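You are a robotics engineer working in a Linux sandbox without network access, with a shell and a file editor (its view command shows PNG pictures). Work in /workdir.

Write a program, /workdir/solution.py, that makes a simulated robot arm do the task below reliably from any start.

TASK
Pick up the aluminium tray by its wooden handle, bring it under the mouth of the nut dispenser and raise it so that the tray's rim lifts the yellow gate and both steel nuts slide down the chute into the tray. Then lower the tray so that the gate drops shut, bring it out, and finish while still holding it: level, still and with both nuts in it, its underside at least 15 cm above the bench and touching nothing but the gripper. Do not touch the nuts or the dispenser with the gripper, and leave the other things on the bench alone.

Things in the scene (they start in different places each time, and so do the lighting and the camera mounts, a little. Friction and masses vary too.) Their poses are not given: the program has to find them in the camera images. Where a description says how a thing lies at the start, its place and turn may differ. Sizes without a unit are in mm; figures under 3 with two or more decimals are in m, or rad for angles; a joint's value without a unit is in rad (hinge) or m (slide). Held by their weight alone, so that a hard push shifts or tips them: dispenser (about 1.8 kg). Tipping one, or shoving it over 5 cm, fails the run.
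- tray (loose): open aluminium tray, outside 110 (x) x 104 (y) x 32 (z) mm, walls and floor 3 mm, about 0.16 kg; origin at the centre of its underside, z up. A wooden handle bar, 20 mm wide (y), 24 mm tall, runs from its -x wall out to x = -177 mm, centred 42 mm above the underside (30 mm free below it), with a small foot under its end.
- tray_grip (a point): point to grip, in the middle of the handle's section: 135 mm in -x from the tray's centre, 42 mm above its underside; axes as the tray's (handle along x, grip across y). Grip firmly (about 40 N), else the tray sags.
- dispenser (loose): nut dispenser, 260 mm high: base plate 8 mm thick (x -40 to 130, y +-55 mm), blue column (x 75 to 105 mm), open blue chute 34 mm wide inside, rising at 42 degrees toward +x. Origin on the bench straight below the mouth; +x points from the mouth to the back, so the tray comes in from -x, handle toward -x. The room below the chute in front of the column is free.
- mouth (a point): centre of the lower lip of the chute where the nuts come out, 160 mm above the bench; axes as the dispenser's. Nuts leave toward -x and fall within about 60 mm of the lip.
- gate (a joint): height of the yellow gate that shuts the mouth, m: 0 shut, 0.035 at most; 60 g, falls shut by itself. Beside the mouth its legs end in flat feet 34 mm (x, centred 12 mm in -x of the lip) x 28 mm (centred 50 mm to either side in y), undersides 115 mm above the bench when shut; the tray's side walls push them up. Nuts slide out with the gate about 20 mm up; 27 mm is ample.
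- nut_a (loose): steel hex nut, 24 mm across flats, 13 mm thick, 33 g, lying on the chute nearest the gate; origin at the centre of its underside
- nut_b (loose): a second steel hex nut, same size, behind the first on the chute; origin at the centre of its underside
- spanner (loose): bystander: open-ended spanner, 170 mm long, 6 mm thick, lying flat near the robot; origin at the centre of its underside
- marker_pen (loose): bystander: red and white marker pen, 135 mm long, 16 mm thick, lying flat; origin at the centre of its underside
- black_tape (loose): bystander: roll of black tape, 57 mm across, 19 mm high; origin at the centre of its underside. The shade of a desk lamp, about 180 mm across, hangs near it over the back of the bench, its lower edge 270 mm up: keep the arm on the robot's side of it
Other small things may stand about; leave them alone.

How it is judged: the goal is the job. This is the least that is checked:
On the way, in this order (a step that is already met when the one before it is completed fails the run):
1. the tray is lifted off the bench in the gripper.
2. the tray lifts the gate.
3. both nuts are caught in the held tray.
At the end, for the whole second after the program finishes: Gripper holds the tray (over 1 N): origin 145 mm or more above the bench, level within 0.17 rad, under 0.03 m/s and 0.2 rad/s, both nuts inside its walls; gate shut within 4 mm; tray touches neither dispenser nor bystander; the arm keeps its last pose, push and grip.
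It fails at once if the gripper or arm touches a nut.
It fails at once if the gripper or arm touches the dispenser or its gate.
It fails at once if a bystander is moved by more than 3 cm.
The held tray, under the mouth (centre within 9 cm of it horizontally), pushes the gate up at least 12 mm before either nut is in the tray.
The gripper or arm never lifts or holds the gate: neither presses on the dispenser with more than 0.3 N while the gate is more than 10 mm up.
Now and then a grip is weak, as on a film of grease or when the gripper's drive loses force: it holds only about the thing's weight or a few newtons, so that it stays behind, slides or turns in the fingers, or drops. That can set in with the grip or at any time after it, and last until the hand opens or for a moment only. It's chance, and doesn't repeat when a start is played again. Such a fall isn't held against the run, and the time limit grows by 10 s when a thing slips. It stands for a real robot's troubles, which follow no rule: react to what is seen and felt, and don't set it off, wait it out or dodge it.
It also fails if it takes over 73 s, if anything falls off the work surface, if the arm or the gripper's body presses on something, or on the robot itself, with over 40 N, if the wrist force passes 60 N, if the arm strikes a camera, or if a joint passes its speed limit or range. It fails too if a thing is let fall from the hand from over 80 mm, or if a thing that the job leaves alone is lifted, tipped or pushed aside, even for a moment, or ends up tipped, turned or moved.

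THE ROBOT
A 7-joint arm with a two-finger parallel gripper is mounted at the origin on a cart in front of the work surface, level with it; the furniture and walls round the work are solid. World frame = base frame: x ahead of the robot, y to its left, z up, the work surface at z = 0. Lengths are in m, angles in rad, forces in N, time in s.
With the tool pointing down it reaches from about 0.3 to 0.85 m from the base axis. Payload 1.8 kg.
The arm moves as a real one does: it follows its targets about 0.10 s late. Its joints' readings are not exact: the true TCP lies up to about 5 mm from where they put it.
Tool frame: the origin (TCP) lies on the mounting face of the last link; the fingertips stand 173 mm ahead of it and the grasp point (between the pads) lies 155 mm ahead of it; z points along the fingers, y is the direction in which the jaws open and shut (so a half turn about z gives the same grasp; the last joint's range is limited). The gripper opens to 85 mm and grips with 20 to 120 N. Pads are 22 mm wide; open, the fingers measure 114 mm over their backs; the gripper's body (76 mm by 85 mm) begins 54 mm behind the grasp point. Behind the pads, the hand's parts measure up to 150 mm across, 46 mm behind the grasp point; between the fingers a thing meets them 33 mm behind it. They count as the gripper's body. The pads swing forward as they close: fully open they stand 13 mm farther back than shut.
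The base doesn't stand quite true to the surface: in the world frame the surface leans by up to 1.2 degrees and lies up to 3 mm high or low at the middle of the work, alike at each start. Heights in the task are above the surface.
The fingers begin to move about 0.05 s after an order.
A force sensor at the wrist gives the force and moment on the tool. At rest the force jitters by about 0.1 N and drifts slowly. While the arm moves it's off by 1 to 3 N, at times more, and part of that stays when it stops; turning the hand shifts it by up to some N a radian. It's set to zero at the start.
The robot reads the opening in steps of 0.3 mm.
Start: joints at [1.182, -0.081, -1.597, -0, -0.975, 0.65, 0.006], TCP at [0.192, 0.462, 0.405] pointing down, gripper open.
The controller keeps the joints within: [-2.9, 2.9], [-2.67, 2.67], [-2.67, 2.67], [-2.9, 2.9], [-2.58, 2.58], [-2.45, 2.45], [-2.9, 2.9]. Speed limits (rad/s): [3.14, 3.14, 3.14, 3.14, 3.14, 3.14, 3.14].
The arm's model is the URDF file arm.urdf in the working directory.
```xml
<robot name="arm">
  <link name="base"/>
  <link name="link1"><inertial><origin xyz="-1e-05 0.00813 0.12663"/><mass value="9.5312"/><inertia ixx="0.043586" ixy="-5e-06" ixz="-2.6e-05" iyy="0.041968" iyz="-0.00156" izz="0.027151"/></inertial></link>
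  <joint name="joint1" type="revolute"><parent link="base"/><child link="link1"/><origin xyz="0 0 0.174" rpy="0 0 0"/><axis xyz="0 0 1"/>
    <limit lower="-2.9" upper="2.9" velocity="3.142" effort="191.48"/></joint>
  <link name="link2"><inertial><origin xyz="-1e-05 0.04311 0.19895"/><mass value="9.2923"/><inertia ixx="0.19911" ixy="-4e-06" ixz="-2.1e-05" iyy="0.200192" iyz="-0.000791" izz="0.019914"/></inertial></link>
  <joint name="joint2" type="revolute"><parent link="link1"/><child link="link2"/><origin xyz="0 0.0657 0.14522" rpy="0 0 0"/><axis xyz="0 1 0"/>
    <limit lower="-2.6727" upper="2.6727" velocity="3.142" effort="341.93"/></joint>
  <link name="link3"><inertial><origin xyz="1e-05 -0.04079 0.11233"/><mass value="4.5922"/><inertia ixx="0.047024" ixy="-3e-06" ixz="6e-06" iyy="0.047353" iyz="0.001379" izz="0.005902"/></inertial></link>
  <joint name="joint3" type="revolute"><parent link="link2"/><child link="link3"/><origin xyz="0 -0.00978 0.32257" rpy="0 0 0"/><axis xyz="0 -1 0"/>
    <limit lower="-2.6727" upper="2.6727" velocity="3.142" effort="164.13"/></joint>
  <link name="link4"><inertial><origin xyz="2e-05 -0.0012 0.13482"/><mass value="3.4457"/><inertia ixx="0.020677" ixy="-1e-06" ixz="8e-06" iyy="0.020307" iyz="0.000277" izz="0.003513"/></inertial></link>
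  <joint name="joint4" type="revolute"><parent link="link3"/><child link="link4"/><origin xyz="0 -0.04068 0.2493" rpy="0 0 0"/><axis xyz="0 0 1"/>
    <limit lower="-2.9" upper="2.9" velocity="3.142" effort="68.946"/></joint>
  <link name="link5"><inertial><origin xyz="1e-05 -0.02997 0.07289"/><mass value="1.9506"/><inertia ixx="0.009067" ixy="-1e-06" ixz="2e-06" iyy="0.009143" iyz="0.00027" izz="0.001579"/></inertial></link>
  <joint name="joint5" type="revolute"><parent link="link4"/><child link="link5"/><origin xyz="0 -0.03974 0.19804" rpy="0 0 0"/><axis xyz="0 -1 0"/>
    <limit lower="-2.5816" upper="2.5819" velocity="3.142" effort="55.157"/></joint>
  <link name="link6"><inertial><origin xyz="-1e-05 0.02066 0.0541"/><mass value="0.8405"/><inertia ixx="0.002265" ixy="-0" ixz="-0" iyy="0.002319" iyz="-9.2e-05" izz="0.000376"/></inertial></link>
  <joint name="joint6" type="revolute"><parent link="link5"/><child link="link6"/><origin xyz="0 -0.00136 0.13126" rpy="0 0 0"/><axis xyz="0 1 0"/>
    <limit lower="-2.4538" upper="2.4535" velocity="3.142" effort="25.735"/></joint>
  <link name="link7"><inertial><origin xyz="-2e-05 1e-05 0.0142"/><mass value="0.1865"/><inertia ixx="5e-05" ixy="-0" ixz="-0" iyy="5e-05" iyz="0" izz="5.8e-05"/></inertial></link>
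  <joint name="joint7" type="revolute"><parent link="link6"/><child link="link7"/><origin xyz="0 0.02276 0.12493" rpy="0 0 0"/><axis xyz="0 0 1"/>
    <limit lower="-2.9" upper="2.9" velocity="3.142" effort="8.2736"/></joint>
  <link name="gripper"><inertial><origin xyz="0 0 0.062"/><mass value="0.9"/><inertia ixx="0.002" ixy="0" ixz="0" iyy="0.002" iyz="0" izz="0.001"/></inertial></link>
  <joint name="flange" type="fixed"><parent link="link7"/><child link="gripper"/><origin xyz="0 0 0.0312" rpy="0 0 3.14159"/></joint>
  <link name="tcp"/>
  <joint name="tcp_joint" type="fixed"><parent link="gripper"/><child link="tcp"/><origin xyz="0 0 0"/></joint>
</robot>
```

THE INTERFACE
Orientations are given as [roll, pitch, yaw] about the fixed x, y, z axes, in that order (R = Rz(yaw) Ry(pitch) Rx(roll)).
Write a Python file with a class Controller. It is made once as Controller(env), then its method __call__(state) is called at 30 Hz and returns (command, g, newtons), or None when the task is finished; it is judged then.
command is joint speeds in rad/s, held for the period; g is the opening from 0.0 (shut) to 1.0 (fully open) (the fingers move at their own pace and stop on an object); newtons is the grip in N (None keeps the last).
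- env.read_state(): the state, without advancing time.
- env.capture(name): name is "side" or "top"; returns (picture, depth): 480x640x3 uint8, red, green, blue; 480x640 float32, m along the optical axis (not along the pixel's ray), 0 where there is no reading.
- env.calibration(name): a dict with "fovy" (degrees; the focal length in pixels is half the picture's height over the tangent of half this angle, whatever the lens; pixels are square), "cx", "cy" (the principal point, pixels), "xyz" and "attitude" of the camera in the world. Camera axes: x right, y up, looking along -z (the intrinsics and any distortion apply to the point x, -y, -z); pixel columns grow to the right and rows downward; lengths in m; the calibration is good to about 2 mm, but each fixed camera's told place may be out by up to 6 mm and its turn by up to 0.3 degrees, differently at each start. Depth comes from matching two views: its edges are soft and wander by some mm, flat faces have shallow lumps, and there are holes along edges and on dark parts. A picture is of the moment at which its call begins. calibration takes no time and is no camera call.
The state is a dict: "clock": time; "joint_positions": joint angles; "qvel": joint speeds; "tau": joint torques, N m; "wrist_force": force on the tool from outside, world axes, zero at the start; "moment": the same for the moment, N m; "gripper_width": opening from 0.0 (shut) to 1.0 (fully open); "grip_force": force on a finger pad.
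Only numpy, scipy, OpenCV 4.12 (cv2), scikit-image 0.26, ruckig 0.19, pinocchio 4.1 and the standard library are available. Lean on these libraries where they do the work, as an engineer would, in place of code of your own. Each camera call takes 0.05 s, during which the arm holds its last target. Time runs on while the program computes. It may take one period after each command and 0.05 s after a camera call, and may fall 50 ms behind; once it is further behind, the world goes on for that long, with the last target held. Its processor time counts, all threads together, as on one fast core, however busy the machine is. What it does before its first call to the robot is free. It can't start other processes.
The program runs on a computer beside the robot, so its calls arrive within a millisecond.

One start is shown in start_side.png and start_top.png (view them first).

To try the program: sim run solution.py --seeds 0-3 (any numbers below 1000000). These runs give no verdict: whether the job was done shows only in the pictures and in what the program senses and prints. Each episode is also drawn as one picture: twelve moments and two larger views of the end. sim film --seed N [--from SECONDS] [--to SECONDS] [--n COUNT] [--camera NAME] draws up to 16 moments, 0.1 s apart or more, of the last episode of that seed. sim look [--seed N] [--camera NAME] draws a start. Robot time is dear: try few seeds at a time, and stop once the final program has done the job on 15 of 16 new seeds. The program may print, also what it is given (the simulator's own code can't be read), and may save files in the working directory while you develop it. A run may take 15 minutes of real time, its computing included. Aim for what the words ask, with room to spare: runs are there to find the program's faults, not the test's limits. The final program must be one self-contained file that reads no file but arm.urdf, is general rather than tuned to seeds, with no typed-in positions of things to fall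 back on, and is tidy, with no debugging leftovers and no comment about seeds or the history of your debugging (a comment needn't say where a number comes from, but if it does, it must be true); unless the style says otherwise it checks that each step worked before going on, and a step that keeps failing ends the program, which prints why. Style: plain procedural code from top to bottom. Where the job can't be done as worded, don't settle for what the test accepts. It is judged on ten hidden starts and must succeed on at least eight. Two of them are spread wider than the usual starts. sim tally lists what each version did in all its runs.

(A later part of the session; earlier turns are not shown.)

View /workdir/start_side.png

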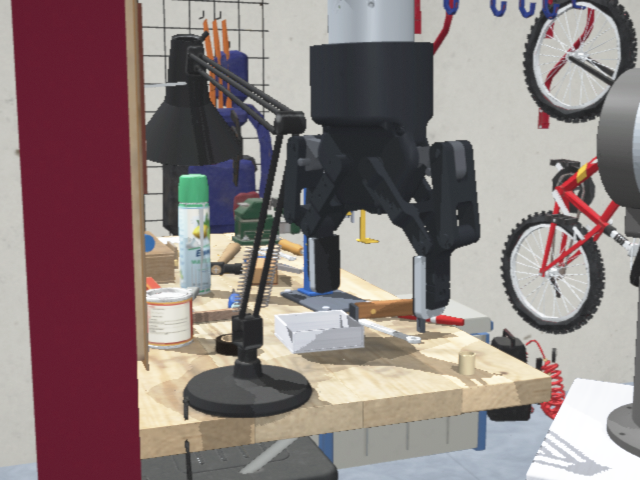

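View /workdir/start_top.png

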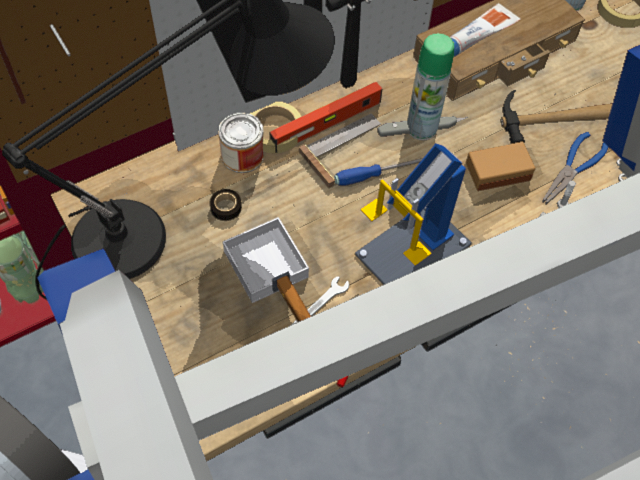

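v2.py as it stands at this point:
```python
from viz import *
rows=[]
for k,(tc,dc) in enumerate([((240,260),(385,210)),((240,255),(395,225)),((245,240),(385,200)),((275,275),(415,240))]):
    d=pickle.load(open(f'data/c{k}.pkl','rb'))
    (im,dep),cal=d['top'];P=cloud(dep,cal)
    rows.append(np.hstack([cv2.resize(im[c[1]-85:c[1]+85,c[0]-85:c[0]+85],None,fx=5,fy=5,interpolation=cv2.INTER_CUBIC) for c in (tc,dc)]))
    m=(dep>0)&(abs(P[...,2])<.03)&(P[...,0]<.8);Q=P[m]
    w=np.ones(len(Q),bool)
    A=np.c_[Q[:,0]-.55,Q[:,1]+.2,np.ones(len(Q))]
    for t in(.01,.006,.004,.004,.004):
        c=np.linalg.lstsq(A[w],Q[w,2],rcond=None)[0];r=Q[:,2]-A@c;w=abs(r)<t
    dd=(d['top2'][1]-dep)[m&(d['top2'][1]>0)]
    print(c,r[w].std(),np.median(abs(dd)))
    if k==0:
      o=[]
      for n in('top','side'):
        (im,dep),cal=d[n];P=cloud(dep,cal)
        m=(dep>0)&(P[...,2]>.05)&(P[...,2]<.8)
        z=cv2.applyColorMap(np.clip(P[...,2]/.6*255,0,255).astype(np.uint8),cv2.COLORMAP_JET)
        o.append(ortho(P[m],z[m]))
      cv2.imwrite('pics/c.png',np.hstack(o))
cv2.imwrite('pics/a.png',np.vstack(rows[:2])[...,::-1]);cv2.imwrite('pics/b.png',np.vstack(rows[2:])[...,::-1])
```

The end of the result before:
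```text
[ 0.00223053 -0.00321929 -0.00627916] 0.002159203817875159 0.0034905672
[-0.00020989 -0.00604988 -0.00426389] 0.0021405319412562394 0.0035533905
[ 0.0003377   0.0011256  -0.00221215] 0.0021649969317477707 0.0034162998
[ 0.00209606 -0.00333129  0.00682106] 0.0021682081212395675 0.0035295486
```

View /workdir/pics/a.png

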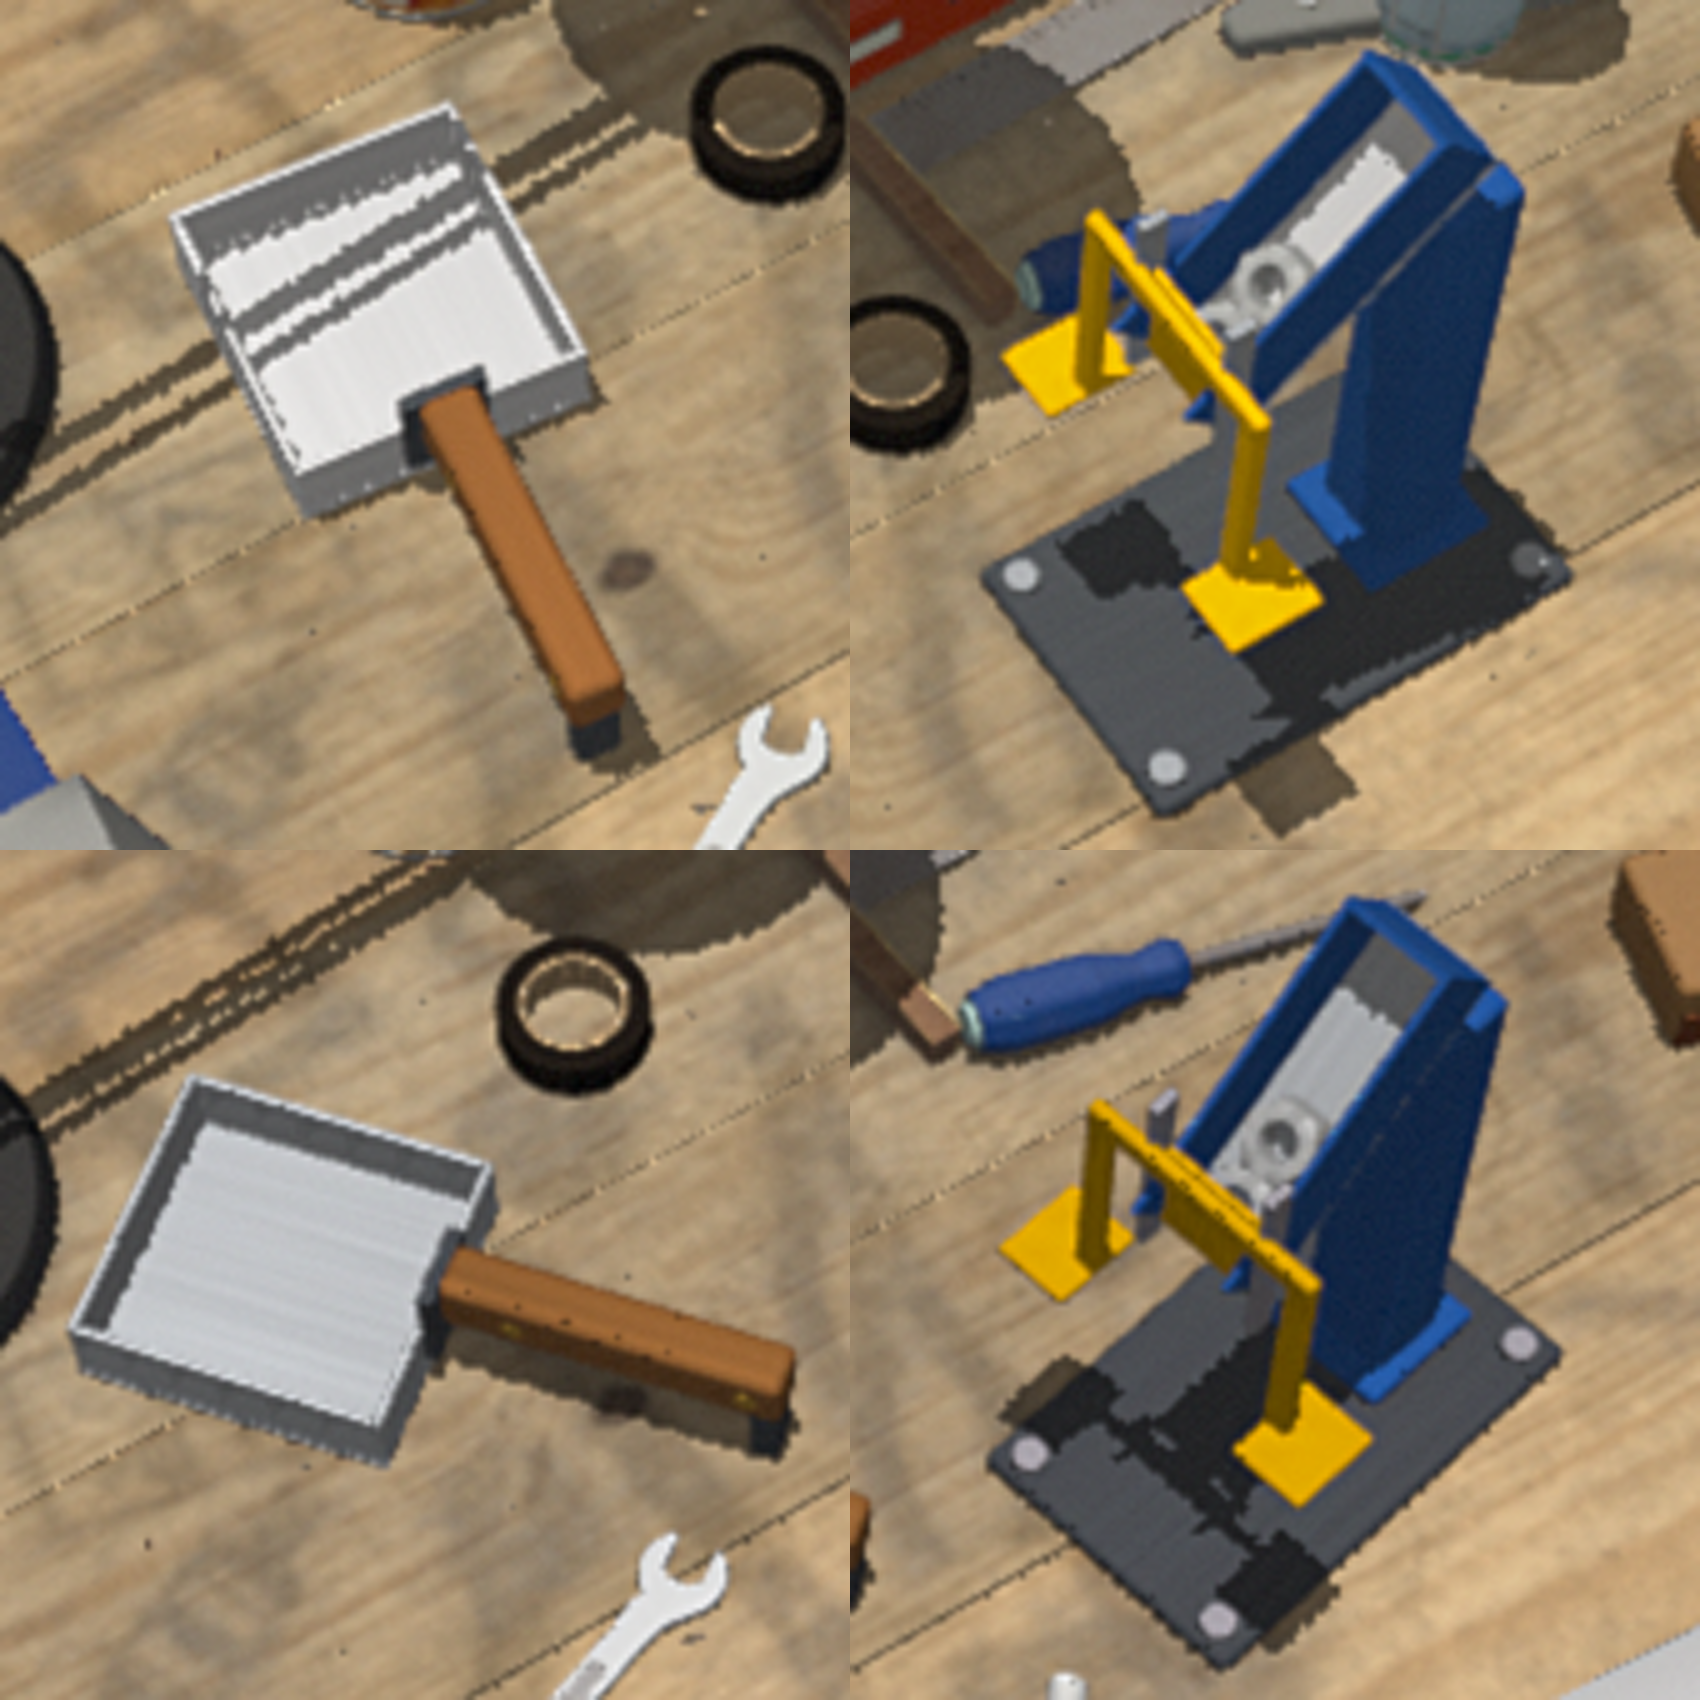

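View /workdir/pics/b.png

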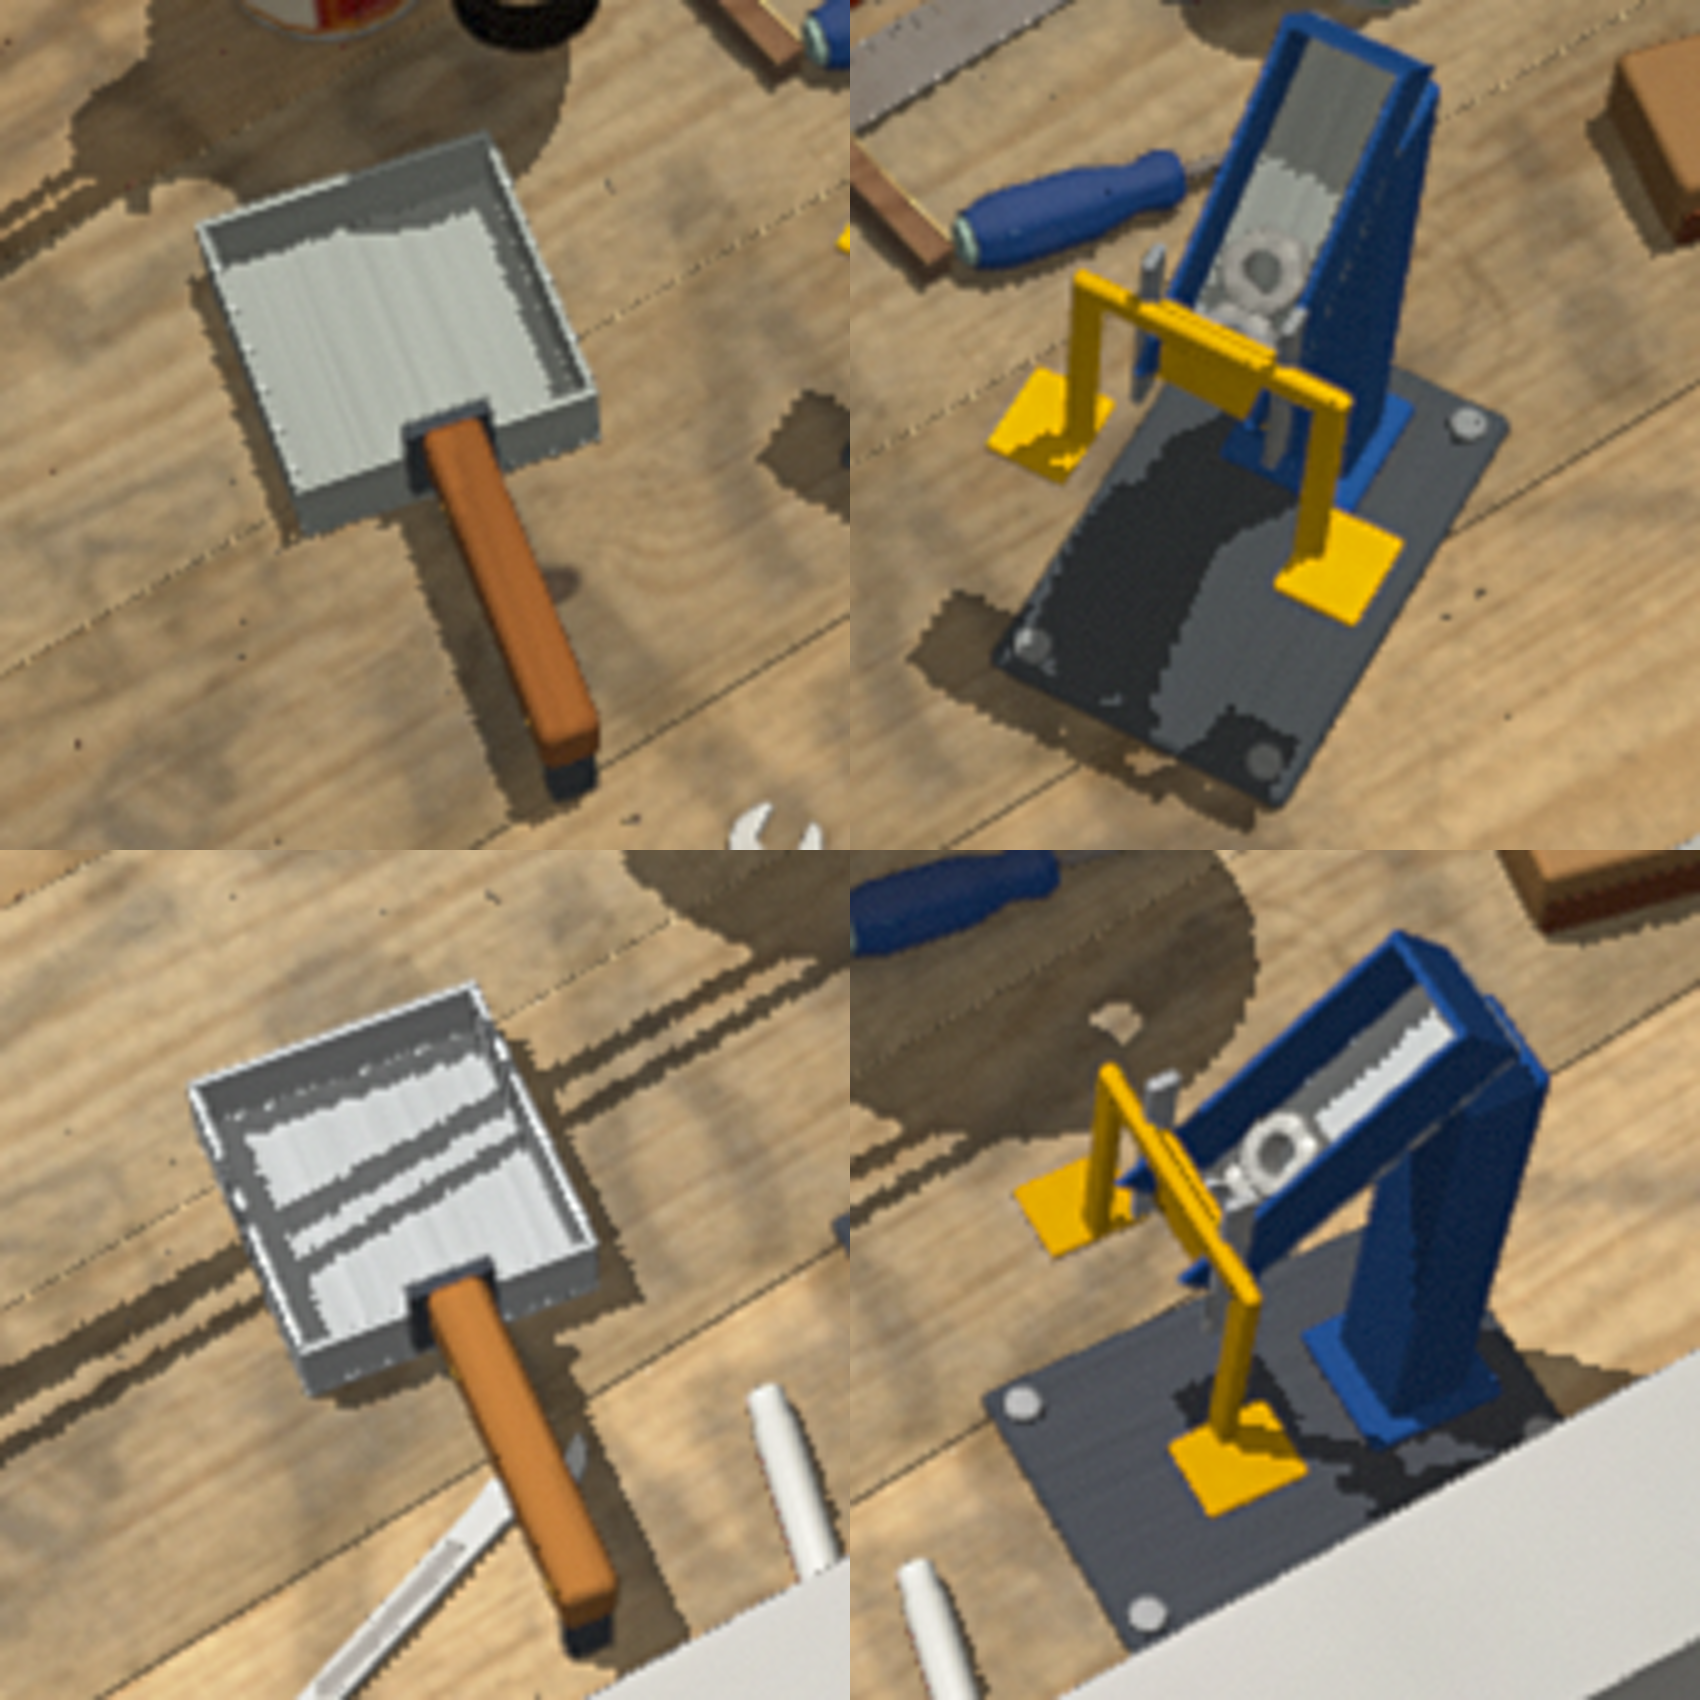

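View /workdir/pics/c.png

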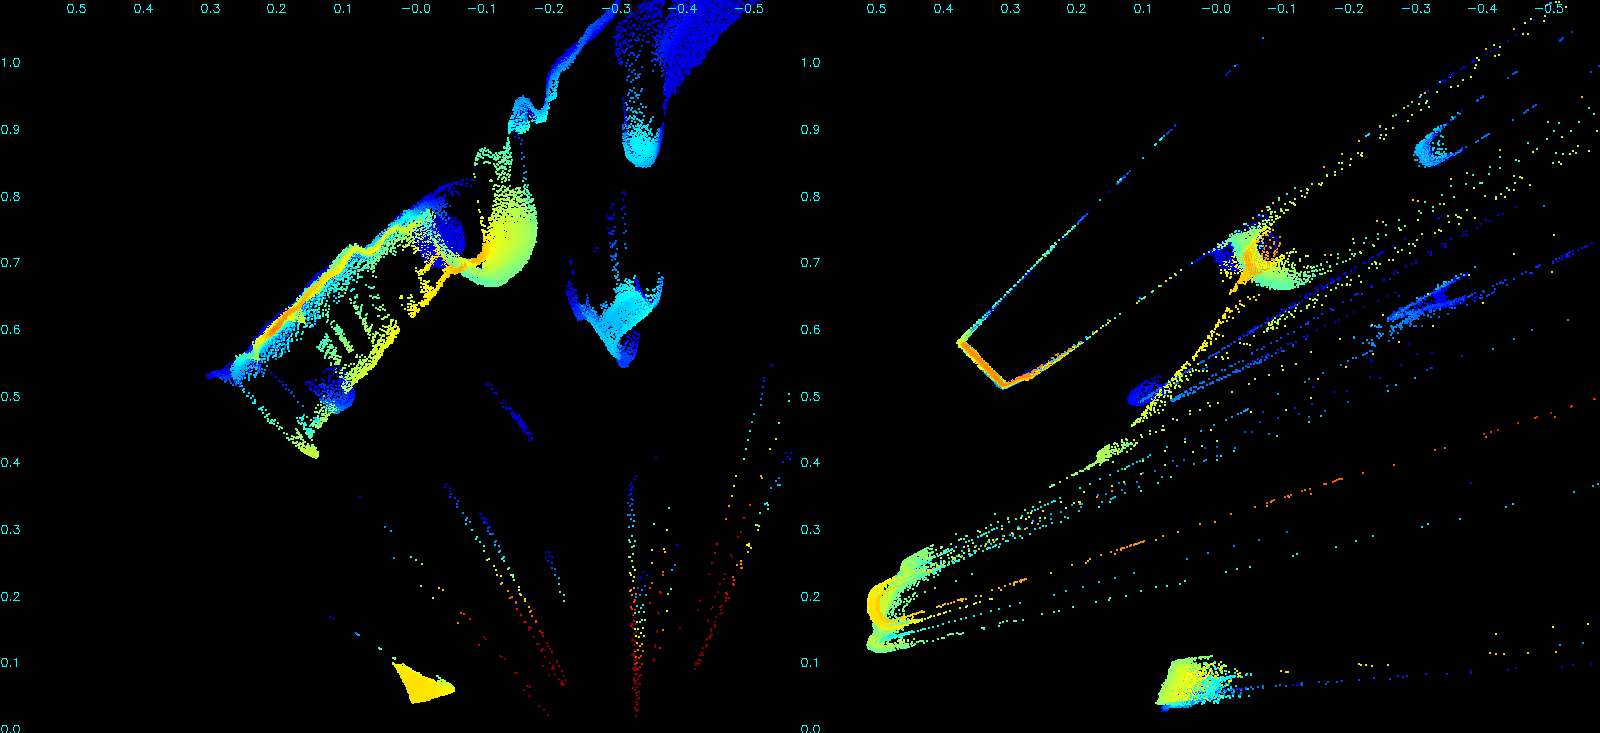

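```bash
cd /workdir; for s in $(seq 4 27); do sim look --seed $s --camera top >/dev/null; done; ls pics; python - <<'E'
import cv2,numpy as np
ims=[cv2.imread(f'pics/look_{s}.png') for s in range(4,28)]
print(ims[0].shape)
ims=[cv2.putText(i[60:420,100:520].copy(),str(s+4),(5,25),0,.8,(0,255,0),2) for s,i in enumerate(ims)]
cv2.imwrite('pics/a.png',np.vstack([np.hstack(ims[r*4:r*4+4]) for r in range(6)]))
E
```

View /workdir/pics/a.png

```text
a.png
b.png
c.png
look_1.png
look_10.png
look_11.png
look_12.png
look_13.png
look_14.png
look_15.png
look_16.png
look_17.png
look_18.png
look_19.png
look_20.png
look_21.png
look_22.png
look_23.png
look_24.png
look_25.png
look_26.png
look_3.png
look_4.png
look_5.png
look_6.png
look_7.png
look_8.png
look_9.png
(480, 640, 3)
[ WARN:0@0.186] global loadsave.cpp:275 findDecoder imread_('pics/look_27.png'): can't open/read file: check file path/integrity
Traceback (most recent call last):
  File "<stdin>", line 4, in <module>
TypeError: 'NoneType' object is not subscriptable
```

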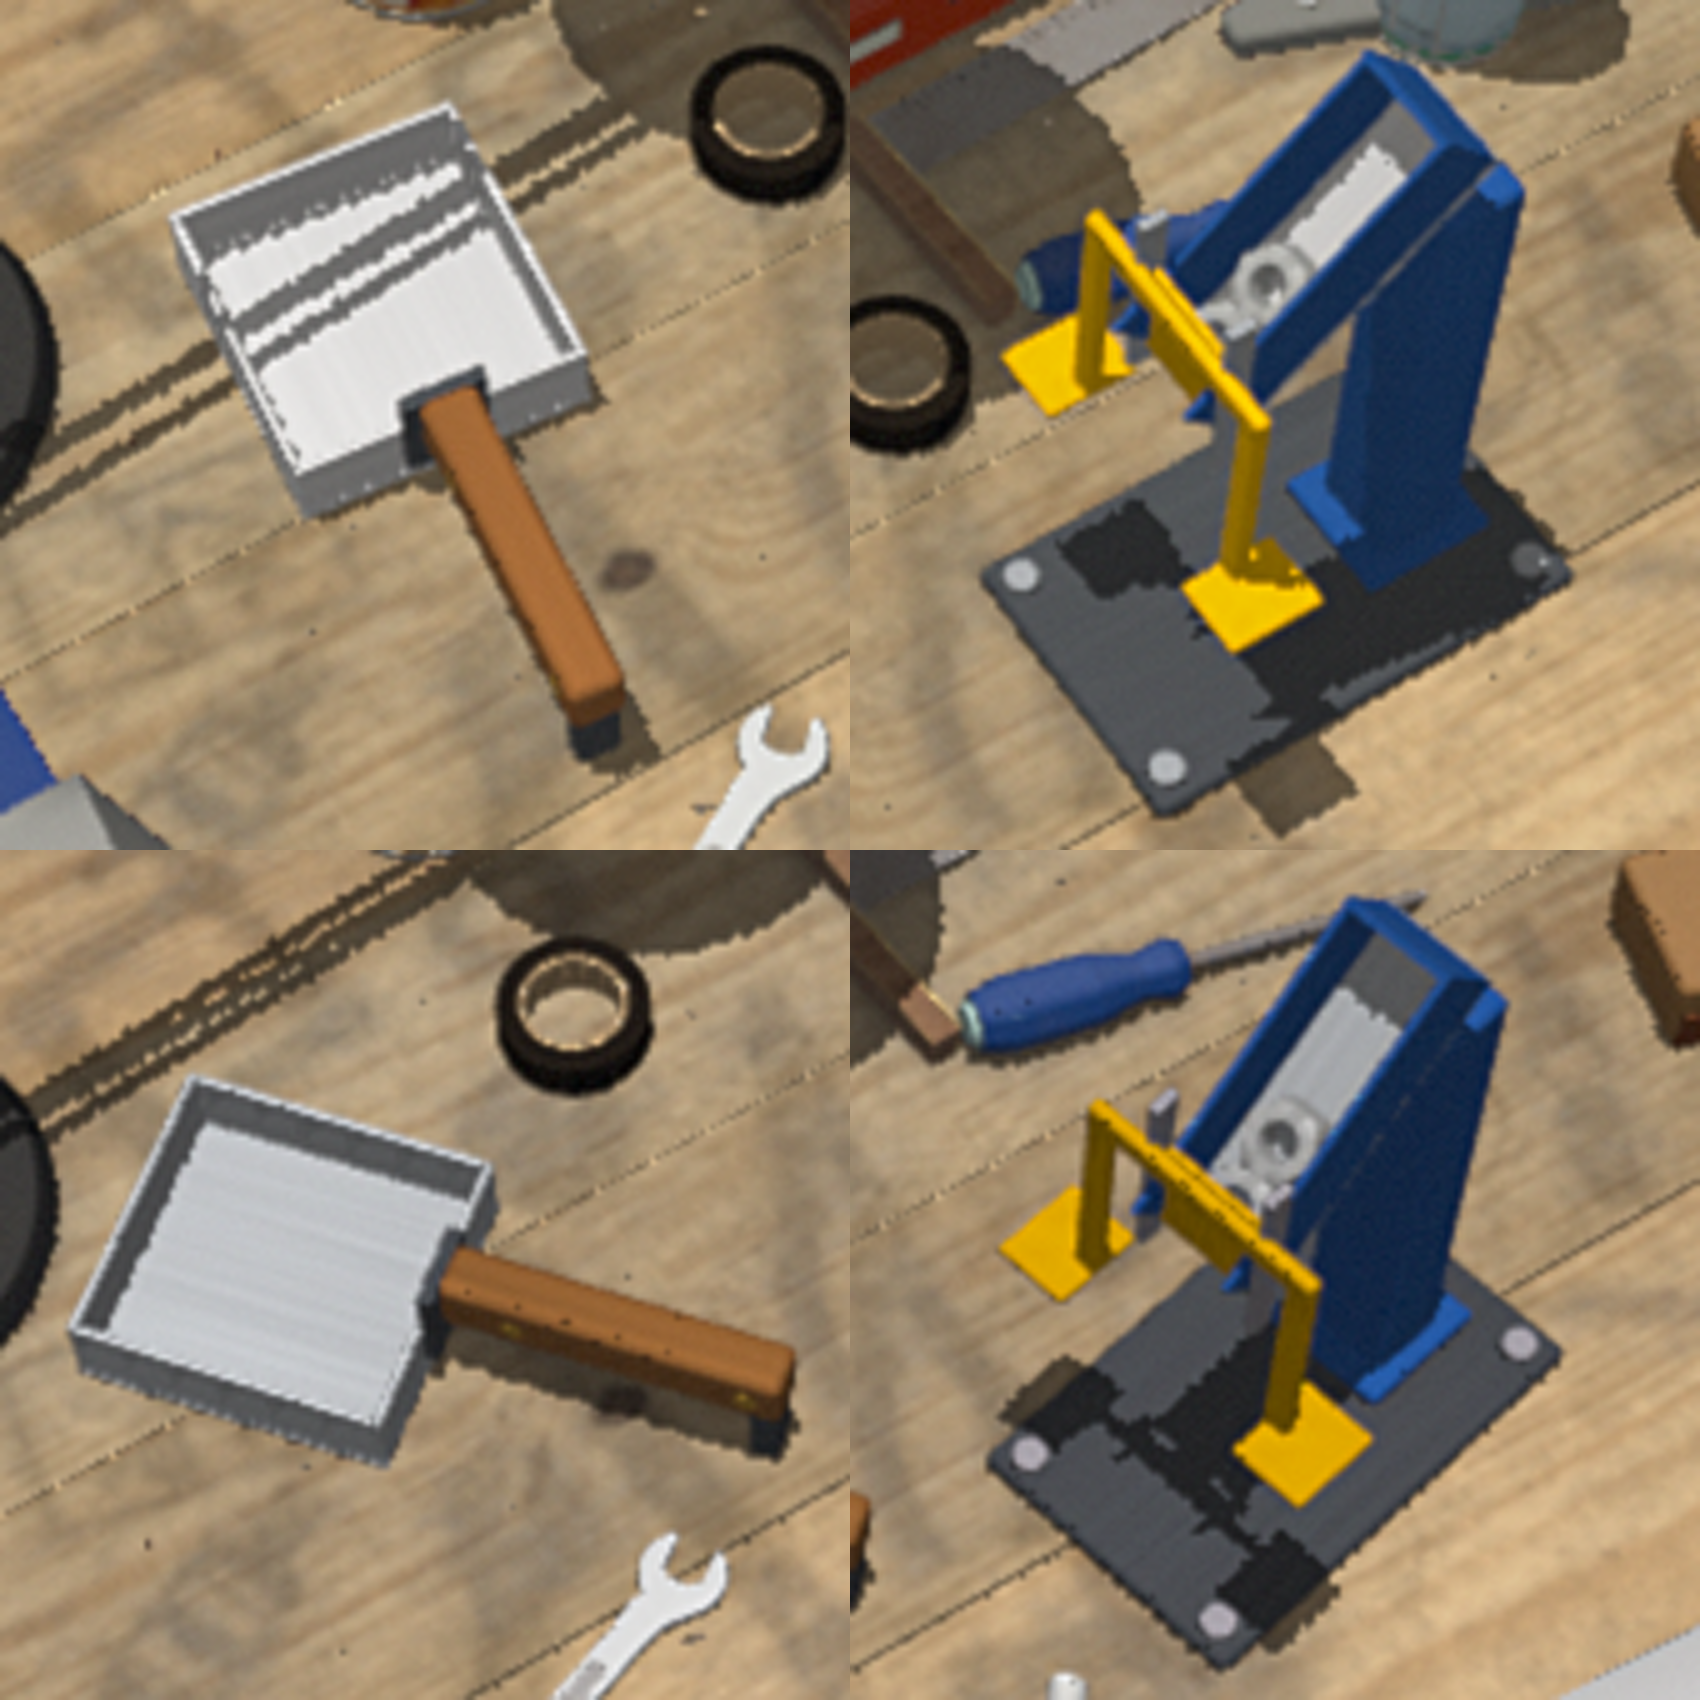

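```bash
cd /workdir; python - <<'E'
import cv2,numpy as np
ims=[cv2.imread(f'pics/look_{s}.png') for s in range(3,27)]
ims=[cv2.putText(i[60:420,100:520].copy(),str(s+4),(5,25),0,.8,(0,255,0),2) for s,i in enumerate(ims)]
cv2.imwrite('pics/a.png',np.vstack([np.hstack(ims[r*4:r*4+4]) for r in range(6)]))
E
```

View /workdir/pics/a.png

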